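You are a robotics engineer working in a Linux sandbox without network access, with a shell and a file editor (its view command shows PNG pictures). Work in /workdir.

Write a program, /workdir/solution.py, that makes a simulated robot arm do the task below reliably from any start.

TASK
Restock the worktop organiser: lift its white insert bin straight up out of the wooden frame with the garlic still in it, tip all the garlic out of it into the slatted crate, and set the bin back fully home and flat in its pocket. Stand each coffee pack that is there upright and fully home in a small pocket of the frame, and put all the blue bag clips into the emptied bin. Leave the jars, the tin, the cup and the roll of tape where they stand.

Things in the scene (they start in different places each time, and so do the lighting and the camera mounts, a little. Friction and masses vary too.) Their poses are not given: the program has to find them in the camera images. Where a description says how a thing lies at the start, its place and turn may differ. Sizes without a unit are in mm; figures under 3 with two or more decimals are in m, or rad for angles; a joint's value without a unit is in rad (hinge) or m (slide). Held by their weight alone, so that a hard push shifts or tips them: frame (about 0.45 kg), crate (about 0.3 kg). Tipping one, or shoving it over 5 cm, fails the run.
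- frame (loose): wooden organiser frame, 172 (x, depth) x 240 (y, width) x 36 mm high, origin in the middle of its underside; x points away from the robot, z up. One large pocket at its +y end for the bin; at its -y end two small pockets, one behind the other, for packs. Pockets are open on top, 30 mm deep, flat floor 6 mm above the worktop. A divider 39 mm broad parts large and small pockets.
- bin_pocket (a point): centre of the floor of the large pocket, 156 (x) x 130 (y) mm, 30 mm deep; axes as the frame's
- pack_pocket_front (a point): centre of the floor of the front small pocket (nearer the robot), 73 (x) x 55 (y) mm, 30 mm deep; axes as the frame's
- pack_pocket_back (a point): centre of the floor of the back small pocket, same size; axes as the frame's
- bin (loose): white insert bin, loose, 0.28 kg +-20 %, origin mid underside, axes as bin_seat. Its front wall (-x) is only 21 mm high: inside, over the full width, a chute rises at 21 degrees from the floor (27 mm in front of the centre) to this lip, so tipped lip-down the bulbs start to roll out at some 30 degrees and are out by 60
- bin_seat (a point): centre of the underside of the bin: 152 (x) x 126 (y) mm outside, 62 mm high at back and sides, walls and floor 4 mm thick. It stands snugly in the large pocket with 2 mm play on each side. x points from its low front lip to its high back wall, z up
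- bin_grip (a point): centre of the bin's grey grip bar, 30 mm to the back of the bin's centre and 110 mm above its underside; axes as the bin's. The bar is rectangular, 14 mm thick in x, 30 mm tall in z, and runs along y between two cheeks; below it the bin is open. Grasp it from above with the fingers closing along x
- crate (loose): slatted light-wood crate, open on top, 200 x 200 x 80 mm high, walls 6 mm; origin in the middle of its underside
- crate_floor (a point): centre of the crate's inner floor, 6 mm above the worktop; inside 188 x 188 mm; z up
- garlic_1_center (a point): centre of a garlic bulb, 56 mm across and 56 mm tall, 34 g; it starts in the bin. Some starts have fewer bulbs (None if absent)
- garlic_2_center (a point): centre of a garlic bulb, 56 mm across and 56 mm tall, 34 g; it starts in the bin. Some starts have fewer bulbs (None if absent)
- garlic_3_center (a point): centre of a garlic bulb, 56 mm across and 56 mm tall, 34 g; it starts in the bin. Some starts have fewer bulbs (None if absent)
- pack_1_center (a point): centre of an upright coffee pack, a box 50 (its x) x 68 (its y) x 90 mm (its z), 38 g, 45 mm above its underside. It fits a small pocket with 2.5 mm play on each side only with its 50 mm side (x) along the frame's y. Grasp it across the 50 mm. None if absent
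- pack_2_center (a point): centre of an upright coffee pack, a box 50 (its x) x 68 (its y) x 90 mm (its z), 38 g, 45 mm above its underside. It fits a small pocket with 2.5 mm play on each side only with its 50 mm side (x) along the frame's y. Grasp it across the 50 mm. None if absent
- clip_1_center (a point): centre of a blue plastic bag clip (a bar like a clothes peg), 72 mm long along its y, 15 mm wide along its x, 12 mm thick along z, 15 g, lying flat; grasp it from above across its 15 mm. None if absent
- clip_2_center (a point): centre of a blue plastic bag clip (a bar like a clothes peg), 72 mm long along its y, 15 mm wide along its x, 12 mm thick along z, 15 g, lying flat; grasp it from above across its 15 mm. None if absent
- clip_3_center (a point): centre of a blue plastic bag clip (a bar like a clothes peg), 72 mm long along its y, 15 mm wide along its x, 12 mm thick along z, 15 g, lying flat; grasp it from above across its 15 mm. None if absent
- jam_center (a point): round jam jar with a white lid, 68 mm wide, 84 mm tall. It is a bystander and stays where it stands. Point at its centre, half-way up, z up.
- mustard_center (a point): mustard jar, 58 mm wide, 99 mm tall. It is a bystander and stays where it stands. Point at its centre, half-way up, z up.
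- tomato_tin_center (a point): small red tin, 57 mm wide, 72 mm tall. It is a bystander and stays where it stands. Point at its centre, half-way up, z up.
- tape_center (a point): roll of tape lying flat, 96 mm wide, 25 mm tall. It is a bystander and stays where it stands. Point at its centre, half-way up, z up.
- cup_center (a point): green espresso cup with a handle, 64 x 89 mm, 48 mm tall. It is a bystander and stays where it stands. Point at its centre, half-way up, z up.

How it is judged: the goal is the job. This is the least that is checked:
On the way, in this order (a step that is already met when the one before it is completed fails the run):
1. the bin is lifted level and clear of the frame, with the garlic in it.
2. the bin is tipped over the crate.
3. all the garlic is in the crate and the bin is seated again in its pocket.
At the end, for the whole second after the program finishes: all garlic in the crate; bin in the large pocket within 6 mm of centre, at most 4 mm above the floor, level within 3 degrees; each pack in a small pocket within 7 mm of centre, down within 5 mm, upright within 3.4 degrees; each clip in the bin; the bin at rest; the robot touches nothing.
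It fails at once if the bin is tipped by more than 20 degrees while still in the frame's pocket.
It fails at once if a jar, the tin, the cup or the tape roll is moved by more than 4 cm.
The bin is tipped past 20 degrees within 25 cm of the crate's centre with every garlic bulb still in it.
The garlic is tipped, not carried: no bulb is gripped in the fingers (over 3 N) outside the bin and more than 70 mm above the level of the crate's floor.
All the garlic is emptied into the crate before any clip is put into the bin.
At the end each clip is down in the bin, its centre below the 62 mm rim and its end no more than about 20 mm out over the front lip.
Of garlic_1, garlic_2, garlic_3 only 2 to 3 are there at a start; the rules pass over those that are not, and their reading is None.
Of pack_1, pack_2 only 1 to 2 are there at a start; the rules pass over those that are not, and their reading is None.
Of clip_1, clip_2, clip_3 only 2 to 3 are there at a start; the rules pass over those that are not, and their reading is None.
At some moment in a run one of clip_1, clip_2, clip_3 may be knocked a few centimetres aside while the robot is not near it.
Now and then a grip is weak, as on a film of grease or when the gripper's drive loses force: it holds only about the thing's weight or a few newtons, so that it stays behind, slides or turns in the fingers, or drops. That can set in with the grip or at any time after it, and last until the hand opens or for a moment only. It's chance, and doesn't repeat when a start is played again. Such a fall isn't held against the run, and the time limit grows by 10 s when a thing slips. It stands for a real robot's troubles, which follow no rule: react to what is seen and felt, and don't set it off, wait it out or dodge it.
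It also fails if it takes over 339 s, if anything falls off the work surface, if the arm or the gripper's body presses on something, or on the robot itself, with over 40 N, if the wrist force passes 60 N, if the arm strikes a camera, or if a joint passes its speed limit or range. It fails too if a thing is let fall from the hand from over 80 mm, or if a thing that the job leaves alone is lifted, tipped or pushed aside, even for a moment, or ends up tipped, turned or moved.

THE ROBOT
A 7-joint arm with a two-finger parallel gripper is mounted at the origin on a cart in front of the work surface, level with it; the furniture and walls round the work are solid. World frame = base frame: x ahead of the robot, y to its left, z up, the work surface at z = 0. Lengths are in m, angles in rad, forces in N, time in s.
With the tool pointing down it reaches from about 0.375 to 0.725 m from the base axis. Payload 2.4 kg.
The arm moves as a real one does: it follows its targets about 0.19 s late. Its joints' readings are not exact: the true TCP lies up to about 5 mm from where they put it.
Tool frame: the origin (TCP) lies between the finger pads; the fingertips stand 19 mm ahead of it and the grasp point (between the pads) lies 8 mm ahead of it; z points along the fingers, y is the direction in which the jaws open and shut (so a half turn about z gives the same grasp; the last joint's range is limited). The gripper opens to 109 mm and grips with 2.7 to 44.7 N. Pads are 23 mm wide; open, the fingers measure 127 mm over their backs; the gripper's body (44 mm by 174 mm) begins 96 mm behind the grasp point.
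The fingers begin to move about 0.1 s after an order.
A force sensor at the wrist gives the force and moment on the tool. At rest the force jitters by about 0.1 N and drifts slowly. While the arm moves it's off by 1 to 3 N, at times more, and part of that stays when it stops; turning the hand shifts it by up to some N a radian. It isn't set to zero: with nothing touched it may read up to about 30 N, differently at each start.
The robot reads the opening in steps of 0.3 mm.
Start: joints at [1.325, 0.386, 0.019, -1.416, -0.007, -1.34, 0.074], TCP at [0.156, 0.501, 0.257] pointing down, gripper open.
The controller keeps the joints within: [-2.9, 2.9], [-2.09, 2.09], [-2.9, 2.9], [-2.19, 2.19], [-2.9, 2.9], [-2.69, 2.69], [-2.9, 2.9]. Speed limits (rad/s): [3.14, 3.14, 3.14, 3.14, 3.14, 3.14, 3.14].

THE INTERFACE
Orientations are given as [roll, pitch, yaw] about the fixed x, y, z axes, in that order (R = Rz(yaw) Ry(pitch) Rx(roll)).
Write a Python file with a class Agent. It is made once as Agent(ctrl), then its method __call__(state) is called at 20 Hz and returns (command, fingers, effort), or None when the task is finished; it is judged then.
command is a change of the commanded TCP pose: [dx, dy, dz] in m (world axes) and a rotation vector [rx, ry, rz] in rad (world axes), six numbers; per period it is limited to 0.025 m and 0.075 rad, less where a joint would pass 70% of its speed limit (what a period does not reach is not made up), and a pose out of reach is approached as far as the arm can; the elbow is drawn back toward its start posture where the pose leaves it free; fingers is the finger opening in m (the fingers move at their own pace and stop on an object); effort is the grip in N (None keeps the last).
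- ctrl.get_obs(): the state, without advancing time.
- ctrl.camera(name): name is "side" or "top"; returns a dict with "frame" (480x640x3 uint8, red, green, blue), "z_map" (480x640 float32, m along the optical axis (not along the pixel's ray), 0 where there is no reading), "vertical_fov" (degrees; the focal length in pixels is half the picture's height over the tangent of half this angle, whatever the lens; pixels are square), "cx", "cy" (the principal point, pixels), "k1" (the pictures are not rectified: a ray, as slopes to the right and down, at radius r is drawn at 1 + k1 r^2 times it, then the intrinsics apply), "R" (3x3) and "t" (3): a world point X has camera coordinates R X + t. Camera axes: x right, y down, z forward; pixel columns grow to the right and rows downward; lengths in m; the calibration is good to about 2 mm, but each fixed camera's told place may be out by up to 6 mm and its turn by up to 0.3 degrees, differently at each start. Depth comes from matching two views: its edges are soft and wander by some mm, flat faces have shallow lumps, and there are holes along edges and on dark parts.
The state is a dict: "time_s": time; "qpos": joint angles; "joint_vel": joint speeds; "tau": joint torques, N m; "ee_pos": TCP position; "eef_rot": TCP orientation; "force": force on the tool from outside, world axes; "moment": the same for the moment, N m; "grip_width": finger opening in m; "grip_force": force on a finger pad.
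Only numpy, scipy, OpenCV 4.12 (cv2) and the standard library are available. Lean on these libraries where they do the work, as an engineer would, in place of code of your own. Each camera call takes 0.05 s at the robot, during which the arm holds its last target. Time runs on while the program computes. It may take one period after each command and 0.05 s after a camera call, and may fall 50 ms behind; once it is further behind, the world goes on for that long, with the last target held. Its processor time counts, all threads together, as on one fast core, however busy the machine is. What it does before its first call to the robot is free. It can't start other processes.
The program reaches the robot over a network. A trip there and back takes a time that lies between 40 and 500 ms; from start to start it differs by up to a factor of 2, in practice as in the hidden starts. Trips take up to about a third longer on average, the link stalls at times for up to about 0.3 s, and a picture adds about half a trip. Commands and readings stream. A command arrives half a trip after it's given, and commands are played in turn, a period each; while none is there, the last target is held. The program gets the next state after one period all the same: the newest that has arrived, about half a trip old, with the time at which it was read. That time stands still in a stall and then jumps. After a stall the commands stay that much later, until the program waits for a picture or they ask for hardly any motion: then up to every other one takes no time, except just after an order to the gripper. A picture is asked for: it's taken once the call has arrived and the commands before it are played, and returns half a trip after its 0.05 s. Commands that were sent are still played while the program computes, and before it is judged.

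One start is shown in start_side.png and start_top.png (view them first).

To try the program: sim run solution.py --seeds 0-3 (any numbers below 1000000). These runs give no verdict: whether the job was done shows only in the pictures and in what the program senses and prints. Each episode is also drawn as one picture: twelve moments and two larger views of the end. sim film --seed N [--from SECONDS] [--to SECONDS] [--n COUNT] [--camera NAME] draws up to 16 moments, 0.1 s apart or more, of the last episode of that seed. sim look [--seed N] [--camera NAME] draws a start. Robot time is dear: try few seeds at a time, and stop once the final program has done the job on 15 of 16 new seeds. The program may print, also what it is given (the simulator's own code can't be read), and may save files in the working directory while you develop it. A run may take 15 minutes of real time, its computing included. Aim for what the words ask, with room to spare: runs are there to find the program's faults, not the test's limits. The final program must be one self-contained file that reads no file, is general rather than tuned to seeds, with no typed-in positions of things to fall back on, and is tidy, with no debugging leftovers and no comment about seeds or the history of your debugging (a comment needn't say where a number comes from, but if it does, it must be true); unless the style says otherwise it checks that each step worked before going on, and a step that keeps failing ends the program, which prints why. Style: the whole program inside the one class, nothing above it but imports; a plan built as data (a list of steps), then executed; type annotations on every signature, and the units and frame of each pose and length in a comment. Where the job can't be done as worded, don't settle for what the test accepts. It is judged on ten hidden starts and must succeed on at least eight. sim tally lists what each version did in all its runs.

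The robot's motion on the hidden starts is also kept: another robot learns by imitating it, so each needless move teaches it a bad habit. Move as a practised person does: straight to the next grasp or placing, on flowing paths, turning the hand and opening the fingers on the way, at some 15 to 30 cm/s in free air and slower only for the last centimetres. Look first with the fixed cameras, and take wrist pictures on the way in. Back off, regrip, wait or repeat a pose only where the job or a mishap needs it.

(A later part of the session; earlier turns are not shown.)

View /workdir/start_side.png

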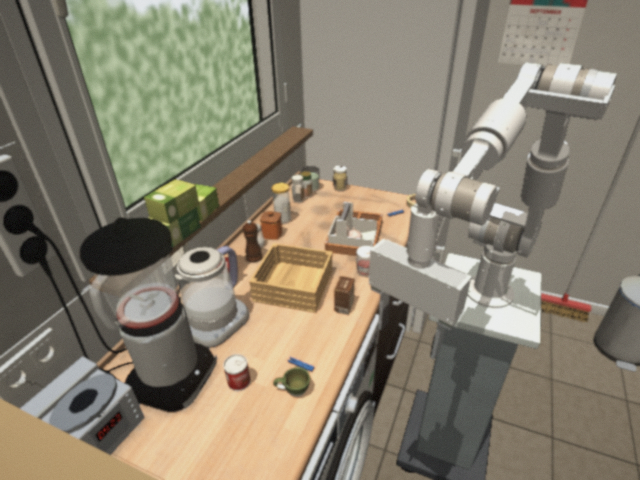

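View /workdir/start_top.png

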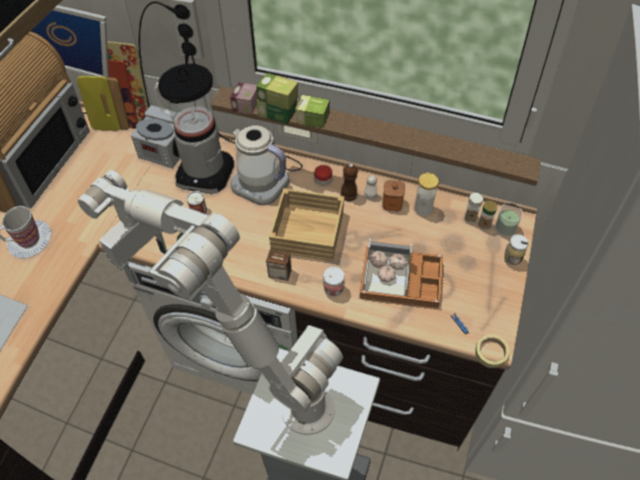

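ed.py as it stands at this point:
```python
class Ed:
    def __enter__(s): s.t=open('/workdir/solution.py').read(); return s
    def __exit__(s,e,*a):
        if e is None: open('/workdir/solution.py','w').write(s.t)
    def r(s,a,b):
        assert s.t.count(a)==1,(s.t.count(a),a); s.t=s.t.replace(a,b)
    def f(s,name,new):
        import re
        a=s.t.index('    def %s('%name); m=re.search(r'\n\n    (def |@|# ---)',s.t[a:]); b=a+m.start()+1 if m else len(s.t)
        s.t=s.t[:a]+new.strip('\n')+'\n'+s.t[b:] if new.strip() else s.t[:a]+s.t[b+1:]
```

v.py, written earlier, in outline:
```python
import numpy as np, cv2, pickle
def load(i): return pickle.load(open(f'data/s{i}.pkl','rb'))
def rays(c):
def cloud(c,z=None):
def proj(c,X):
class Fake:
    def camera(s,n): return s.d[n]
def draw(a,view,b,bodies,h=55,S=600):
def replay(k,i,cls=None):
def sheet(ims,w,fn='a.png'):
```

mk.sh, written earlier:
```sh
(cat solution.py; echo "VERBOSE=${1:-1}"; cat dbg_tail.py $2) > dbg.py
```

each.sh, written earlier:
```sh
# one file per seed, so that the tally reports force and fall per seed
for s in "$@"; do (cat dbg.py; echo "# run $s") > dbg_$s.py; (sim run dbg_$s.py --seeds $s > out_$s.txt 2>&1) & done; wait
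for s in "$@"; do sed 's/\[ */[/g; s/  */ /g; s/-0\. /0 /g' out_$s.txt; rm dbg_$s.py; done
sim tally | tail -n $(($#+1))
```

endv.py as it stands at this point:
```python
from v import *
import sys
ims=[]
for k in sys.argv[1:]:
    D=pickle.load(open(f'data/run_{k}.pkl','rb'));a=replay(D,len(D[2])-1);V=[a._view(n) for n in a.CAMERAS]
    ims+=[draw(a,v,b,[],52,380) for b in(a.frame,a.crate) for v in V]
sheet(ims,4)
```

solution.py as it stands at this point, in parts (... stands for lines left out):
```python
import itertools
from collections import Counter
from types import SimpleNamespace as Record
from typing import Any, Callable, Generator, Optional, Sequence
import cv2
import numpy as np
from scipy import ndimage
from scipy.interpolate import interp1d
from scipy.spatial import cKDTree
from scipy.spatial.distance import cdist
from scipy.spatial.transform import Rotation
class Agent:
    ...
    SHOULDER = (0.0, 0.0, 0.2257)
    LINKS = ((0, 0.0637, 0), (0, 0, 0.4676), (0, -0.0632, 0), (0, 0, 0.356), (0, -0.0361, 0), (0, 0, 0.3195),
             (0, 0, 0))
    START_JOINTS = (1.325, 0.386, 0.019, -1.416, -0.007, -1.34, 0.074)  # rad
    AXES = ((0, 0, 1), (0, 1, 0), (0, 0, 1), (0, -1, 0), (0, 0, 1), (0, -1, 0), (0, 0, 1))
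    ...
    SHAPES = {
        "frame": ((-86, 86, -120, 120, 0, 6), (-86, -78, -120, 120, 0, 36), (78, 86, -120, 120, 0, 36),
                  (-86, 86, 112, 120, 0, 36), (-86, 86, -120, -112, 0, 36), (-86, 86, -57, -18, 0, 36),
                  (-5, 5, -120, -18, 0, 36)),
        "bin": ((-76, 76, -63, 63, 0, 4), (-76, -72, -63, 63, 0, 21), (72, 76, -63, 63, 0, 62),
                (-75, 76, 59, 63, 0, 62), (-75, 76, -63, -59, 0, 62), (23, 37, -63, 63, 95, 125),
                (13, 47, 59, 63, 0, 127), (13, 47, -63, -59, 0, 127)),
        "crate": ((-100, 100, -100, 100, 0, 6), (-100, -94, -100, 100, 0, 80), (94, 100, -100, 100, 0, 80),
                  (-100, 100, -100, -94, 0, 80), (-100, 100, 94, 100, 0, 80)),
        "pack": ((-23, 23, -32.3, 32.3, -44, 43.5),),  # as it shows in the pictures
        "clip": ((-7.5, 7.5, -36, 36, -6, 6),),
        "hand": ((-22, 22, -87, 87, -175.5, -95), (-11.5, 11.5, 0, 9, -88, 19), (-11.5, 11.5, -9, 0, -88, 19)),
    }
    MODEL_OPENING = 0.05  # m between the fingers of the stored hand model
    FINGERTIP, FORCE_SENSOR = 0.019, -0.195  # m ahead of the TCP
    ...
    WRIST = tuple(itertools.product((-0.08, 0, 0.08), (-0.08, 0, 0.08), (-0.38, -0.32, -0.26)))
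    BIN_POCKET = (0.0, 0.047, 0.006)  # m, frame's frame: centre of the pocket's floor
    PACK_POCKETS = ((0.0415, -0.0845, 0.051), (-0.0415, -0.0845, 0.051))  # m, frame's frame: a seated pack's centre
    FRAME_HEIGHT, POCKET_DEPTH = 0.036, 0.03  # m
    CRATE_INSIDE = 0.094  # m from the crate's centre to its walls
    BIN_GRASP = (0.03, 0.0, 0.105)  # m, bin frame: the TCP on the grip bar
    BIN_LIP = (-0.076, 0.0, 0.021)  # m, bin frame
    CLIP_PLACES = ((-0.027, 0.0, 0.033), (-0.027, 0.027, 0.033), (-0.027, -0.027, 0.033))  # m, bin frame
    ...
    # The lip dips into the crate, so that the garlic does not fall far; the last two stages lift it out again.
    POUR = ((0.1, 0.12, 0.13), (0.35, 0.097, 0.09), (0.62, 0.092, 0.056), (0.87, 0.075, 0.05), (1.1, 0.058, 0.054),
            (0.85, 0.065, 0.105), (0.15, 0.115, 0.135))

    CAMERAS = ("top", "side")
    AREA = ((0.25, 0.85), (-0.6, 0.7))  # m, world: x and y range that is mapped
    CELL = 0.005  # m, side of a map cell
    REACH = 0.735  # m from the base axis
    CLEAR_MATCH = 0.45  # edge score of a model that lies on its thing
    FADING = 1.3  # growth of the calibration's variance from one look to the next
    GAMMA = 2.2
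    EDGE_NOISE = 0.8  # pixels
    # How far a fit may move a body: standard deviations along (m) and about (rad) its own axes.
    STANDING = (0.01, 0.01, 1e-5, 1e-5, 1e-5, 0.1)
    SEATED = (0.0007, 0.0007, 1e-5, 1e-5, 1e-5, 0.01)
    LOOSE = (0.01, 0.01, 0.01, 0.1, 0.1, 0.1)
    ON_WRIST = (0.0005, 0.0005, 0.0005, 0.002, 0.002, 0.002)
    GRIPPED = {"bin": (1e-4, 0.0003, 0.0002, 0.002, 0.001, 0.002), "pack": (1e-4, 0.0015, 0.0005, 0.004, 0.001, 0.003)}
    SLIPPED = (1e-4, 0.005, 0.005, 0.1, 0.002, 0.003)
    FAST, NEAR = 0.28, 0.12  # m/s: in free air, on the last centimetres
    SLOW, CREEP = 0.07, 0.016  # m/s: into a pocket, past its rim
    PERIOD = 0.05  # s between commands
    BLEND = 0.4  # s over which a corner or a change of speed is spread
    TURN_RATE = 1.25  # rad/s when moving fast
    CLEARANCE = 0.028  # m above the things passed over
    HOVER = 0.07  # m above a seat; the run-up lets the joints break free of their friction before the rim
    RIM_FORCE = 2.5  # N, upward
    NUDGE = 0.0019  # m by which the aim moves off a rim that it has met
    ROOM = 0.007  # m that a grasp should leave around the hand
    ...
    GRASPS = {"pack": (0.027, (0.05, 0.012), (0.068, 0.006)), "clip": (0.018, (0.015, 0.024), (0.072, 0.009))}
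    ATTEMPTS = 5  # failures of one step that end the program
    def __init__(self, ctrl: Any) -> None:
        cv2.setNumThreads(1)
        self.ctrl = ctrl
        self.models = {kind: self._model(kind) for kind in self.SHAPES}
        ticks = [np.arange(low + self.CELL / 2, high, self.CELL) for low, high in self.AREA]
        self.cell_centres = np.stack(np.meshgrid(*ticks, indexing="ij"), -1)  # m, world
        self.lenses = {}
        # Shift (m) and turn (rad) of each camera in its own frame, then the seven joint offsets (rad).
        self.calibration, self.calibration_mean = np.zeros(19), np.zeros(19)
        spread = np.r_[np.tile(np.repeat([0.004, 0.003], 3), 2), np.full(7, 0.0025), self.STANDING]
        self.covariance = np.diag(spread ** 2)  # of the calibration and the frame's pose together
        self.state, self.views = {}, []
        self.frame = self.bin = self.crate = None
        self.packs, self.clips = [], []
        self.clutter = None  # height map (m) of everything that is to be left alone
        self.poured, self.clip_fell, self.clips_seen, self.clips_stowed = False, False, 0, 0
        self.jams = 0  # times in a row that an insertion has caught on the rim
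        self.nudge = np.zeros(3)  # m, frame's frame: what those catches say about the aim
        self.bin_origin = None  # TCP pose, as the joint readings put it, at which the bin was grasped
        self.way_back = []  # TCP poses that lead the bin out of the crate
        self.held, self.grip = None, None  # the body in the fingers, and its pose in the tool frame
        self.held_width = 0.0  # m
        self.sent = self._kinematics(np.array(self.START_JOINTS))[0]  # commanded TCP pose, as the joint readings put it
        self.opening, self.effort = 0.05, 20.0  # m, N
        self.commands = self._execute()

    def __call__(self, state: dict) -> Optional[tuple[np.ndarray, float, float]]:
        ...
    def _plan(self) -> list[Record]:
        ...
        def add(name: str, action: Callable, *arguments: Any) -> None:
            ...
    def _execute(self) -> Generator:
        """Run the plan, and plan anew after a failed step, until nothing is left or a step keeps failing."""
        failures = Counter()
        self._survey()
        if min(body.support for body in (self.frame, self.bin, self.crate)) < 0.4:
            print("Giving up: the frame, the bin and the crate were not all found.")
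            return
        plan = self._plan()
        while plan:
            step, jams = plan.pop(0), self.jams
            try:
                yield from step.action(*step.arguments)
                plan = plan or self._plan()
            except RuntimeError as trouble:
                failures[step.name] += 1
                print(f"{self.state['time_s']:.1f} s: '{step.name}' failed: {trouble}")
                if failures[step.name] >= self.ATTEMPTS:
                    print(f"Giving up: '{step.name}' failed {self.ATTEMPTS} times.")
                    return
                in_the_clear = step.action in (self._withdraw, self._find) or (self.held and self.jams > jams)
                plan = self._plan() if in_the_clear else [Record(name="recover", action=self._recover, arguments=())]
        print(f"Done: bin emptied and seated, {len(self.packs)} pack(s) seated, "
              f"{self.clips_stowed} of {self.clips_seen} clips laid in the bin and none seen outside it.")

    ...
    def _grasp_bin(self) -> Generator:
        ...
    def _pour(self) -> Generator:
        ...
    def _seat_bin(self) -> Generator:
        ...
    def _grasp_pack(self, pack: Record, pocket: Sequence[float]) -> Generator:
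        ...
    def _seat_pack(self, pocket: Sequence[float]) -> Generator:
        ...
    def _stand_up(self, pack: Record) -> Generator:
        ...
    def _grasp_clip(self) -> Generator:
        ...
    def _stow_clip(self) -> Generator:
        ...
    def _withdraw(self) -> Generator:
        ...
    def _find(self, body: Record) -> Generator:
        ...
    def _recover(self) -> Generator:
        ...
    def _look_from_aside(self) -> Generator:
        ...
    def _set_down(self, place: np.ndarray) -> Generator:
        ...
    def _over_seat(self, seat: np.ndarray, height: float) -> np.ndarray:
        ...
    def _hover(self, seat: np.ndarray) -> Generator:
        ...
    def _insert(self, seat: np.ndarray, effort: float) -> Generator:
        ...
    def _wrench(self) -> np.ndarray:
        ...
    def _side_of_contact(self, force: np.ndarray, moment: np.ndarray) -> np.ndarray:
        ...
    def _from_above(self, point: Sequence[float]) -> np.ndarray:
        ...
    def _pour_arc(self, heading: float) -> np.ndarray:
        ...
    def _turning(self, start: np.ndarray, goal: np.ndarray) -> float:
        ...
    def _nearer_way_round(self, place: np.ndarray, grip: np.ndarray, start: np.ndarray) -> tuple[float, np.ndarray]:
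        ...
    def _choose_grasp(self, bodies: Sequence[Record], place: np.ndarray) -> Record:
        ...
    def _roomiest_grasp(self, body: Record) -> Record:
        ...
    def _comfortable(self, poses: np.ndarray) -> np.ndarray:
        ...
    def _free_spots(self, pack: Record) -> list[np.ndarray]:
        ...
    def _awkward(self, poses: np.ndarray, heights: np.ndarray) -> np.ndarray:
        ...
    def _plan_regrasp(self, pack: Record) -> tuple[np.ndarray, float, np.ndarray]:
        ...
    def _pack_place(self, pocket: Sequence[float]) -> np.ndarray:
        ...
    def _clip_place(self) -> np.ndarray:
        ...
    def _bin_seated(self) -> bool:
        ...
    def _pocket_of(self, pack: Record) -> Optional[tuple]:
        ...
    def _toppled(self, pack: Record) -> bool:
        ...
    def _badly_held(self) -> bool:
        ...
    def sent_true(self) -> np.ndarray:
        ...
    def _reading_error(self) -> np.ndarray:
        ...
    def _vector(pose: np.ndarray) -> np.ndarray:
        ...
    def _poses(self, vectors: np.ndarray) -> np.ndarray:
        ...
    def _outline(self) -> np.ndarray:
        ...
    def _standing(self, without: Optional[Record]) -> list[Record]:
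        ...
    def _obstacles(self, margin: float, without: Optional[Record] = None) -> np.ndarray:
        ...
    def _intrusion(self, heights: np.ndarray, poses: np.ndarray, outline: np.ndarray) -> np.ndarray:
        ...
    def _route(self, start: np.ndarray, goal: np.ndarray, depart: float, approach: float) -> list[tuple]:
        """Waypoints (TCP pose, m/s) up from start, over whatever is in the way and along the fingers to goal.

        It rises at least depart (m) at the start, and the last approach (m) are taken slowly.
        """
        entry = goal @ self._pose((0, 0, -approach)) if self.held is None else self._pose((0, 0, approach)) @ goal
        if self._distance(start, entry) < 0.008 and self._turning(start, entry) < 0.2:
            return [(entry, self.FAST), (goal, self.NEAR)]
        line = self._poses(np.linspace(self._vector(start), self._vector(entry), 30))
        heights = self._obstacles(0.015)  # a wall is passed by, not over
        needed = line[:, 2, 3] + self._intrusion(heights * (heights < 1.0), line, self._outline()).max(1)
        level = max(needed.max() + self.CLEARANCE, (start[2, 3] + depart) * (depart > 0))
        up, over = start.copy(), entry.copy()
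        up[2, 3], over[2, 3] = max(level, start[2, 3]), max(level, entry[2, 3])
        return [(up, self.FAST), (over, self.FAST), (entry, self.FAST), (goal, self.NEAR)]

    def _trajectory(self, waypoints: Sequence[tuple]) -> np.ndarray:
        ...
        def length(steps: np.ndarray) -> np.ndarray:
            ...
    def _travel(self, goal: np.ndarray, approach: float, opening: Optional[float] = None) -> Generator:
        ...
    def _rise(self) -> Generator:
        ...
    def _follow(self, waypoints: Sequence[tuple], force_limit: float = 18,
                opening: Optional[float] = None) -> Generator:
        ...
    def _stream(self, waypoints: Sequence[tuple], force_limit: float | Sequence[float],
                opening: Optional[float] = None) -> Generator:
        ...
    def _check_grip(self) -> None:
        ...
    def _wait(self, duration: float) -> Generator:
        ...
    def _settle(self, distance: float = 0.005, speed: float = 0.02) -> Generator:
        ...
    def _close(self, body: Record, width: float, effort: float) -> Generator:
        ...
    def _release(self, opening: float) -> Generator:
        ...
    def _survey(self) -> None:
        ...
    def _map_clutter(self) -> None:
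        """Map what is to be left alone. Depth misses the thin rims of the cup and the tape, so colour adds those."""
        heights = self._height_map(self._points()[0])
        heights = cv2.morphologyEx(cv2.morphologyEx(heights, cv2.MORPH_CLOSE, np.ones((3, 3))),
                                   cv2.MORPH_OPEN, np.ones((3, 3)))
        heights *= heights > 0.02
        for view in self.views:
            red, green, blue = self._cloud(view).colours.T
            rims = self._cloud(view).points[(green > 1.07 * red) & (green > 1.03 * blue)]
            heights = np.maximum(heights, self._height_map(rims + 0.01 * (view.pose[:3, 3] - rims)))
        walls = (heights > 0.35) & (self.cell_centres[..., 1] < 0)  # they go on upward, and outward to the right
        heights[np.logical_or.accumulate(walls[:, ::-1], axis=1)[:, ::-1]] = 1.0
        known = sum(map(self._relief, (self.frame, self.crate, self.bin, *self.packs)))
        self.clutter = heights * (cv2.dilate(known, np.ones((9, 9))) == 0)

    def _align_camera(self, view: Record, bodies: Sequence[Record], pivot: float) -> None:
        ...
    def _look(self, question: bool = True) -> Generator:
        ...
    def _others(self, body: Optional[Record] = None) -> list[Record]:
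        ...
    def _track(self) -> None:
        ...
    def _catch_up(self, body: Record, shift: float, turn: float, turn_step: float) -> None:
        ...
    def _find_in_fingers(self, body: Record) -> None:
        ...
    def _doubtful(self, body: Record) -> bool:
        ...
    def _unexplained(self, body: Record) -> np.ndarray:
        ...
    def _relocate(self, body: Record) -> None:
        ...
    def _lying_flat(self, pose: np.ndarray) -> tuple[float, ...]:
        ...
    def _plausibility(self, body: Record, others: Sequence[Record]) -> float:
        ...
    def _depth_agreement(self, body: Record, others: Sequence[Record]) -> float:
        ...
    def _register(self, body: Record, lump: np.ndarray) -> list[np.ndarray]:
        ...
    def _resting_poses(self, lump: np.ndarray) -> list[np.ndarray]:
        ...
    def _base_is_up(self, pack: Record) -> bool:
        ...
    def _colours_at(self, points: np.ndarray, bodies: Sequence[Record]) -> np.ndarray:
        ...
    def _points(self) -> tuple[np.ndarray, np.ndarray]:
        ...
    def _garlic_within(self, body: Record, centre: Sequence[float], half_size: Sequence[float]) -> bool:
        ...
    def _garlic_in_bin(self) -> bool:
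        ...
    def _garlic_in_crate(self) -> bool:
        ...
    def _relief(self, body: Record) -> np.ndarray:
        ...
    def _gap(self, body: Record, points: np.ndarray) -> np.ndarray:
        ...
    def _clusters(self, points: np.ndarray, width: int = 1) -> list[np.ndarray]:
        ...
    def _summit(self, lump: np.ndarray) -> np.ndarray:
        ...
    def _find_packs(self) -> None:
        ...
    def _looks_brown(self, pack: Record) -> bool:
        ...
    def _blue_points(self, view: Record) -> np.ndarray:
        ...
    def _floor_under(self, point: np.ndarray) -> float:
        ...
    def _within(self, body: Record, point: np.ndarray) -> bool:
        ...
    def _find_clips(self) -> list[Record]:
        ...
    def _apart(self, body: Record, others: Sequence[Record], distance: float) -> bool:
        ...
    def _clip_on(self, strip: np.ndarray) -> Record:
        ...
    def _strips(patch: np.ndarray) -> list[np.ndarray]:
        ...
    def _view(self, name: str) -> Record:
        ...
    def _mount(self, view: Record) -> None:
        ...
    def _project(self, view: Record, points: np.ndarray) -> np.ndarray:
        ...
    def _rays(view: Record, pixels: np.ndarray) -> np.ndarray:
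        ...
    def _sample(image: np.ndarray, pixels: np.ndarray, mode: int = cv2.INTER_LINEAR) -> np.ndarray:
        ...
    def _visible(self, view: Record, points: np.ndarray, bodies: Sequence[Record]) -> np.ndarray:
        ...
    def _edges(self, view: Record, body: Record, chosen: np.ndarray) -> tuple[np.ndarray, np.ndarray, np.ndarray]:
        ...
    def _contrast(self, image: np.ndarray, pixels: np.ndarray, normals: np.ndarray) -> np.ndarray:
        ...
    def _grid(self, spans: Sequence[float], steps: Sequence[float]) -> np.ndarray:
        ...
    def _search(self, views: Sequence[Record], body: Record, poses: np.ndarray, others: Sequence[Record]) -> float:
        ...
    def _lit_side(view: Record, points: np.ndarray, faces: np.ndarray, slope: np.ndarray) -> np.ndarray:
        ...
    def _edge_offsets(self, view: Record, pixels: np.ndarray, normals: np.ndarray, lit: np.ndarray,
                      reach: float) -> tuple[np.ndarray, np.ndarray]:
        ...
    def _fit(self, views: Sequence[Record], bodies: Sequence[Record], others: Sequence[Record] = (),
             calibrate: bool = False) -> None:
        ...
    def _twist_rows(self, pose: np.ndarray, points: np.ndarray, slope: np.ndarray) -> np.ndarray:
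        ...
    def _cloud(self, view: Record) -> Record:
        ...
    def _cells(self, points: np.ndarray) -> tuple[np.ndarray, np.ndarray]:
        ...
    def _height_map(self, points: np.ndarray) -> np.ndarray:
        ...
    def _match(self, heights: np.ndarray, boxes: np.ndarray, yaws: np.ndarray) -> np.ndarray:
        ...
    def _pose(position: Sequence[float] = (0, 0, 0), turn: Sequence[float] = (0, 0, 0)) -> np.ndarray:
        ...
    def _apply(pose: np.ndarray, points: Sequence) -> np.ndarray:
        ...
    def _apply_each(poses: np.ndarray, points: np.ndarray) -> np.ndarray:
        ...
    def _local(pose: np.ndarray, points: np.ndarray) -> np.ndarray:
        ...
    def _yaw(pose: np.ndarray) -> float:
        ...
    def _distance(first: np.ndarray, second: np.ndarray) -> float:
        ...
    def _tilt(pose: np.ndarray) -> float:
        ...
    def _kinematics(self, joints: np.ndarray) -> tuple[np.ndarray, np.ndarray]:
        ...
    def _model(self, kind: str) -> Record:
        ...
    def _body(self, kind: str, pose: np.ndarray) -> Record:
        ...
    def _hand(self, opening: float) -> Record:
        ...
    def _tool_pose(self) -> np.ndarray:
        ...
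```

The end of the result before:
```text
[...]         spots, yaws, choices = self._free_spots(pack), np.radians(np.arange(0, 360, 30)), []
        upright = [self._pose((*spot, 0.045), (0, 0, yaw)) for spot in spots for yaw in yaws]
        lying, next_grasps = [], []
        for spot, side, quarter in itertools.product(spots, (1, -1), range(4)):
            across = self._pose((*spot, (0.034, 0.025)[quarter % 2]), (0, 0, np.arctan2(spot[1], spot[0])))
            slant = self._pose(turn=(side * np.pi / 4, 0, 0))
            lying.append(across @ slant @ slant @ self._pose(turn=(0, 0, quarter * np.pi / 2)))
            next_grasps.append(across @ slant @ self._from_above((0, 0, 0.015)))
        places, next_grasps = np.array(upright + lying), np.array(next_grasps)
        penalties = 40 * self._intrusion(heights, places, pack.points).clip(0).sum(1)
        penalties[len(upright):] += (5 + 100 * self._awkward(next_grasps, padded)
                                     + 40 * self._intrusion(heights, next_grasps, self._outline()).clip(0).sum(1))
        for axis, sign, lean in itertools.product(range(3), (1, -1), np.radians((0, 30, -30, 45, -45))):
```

```bash
cd /workdir && python3 - <<'EOF'
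from ed import Ed
with Ed() as e:
    e.r("self.crate)) < 0.4:","self.crate)) < 0.35:")
    e.r("    GAMMA = 2.2\n","    GAMMA = 2.2  # of the pictures' encoding\n")
    e.r("# m, frame's frame: what those catches say about the aim","# m, frame's frame: correction to the aim of the present insertion")
    e.r('''        self.poured, self.clip_fell, self.clips_seen, self.clips_stowed = False, False, 0, 0
''','''        self.poured = self.clip_fell = False
        self.clips_seen = self.clips_stowed = 0
''')
    e.r("    REACH = 0.735","    WALL = 1.0  # m, the height that marks a wall on the map\n    REACH = 0.735")
    e.r("(heights < 1.0)","(heights < self.WALL)");e.r("[:, ::-1]] = 1.0","[:, ::-1]] = self.WALL")
EOF
cat > paths.py <<'EOF'
from v import *
import sys
im=np.full((300*len(sys.argv[1:]),1300,3),255,np.uint8)
for r,k in enumerate(sys.argv[1:]):
    L=pickle.load(open(f'data/run_{k}.pkl','rb'))[0];P=np.array([l[0]['ee_pos'] for l in L]);t=np.array([l[0]['time_s'] for l in L])
    for i in range(len(P)-1): cv2.line(im,*[(int(650-p[1]*1000),int(300*r+295-p[2]*900)) for p in P[i:i+2]],[int(x) for x in cv2.applyColorMap(np.uint8([[255*i/len(P)]]),cv2.COLORMAP_TURBO)[0,0]],2)
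cv2.imwrite('a.png',im)
EOF
python3 paths.py 82977 59909 50179 58958; cat > x_d2.py <<'EOF'
DROPS={58878:{},52522:dict(pack=1.0)}
EOF
(sed '/^DROPS={57909/,$d' x_drop.py; cat x_d2.py) > x_d3.py; sh mk.sh 0 x_d3.py; sh each.sh 15 1
```

View /workdir/a.png

```text
seed 15: ran (50.95 s, 1.07 s of it while the program computed)
 peaks (forces smoothed over 0.04 s; joint_speed as a share of its limit): {'wrist_N': 7.34, 'joint_speed': 0.48}
 printed:
 survey 0.28 frame[595.3 93.3 0. ][0 0. -10.3]s0.77 crate[544.4 -170.5 0 ][0 0. -3.4]s0.80 pack[398. -359.3 45. ][0. 0 66.6]s0.69 3 clips
 insert bin True track [0.2 0.1] w 13.8 F [1. 0.8 1.8]
 insert pack True track [0.2 0. ] w 49.5 F [0.7 0.7 0.6]
 grasp clip[521.4 448.2 6. ][0. 0. 16.5]s0.00 [0. -24.] 0.015 0.027 2.7
 Done: bin emptied and seated, 1 pack(s) seated, 3 of 3 clips laid in the bin and none seen outside it.
 log 58878
seed 15 drawn, picture: /workdir/pics/film_57_15.png
1 run
seed 1: ran (68.11 s, 2.01 s of it while the program computed)
 peaks (forces smoothed over 0.04 s; joint_speed as a share of its limit): {'wrist_N': 10.2, 'joint_speed': 0.54}
 printed:
 survey 0.30 frame[516.5 -95.2 0. ][0. 0. 10.]s0.70 crate[549. 196.6 0 ][0 0. -2.2]s0.54 pack[401.1 415.1 45. ][0. 0 100.6]s0.58 2 clips
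 insert bin True track [0.1 0. ] w 13.8 F [0.7 1. 1.1]
 DROP pack 20.4167 [413.9 351.9 231.9]
 weak 20.6667 pack 0.0
 21.2 s: 'seat a pack' failed: the pack slipped out of the fingers
 RELOCATE pack[432.5 245.4 205.7][-0.1 0.1 100.8]s0.66 -> pack[513.1 360.9 34. ][90. 0 121.3]s0.75 False 0.26
 insert pack True track [0.1 0. ] w 49.7 F [0.5 1.3 0.7]
 Done: bin emptied and seated, 1 pack(s) seated, 2 of 2 clips laid in the bin and none seen outside it.
 log 52522
seed 1 drawn, picture: /workdir/pics/film_56_1.png
1 run
version 31, dbg_15.py: 1 runs, on seeds 15; peak wrist force 7 N, highest fall 26 mm, largest shift of a thing to be left alone 0 mm
version 32, dbg_1.py: 1 runs, on seeds 1; peak wrist force 10 N, highest fall 108 mm, largest shift of a thing to be left alone 0 mm
The program as it stands hasn't run.
```

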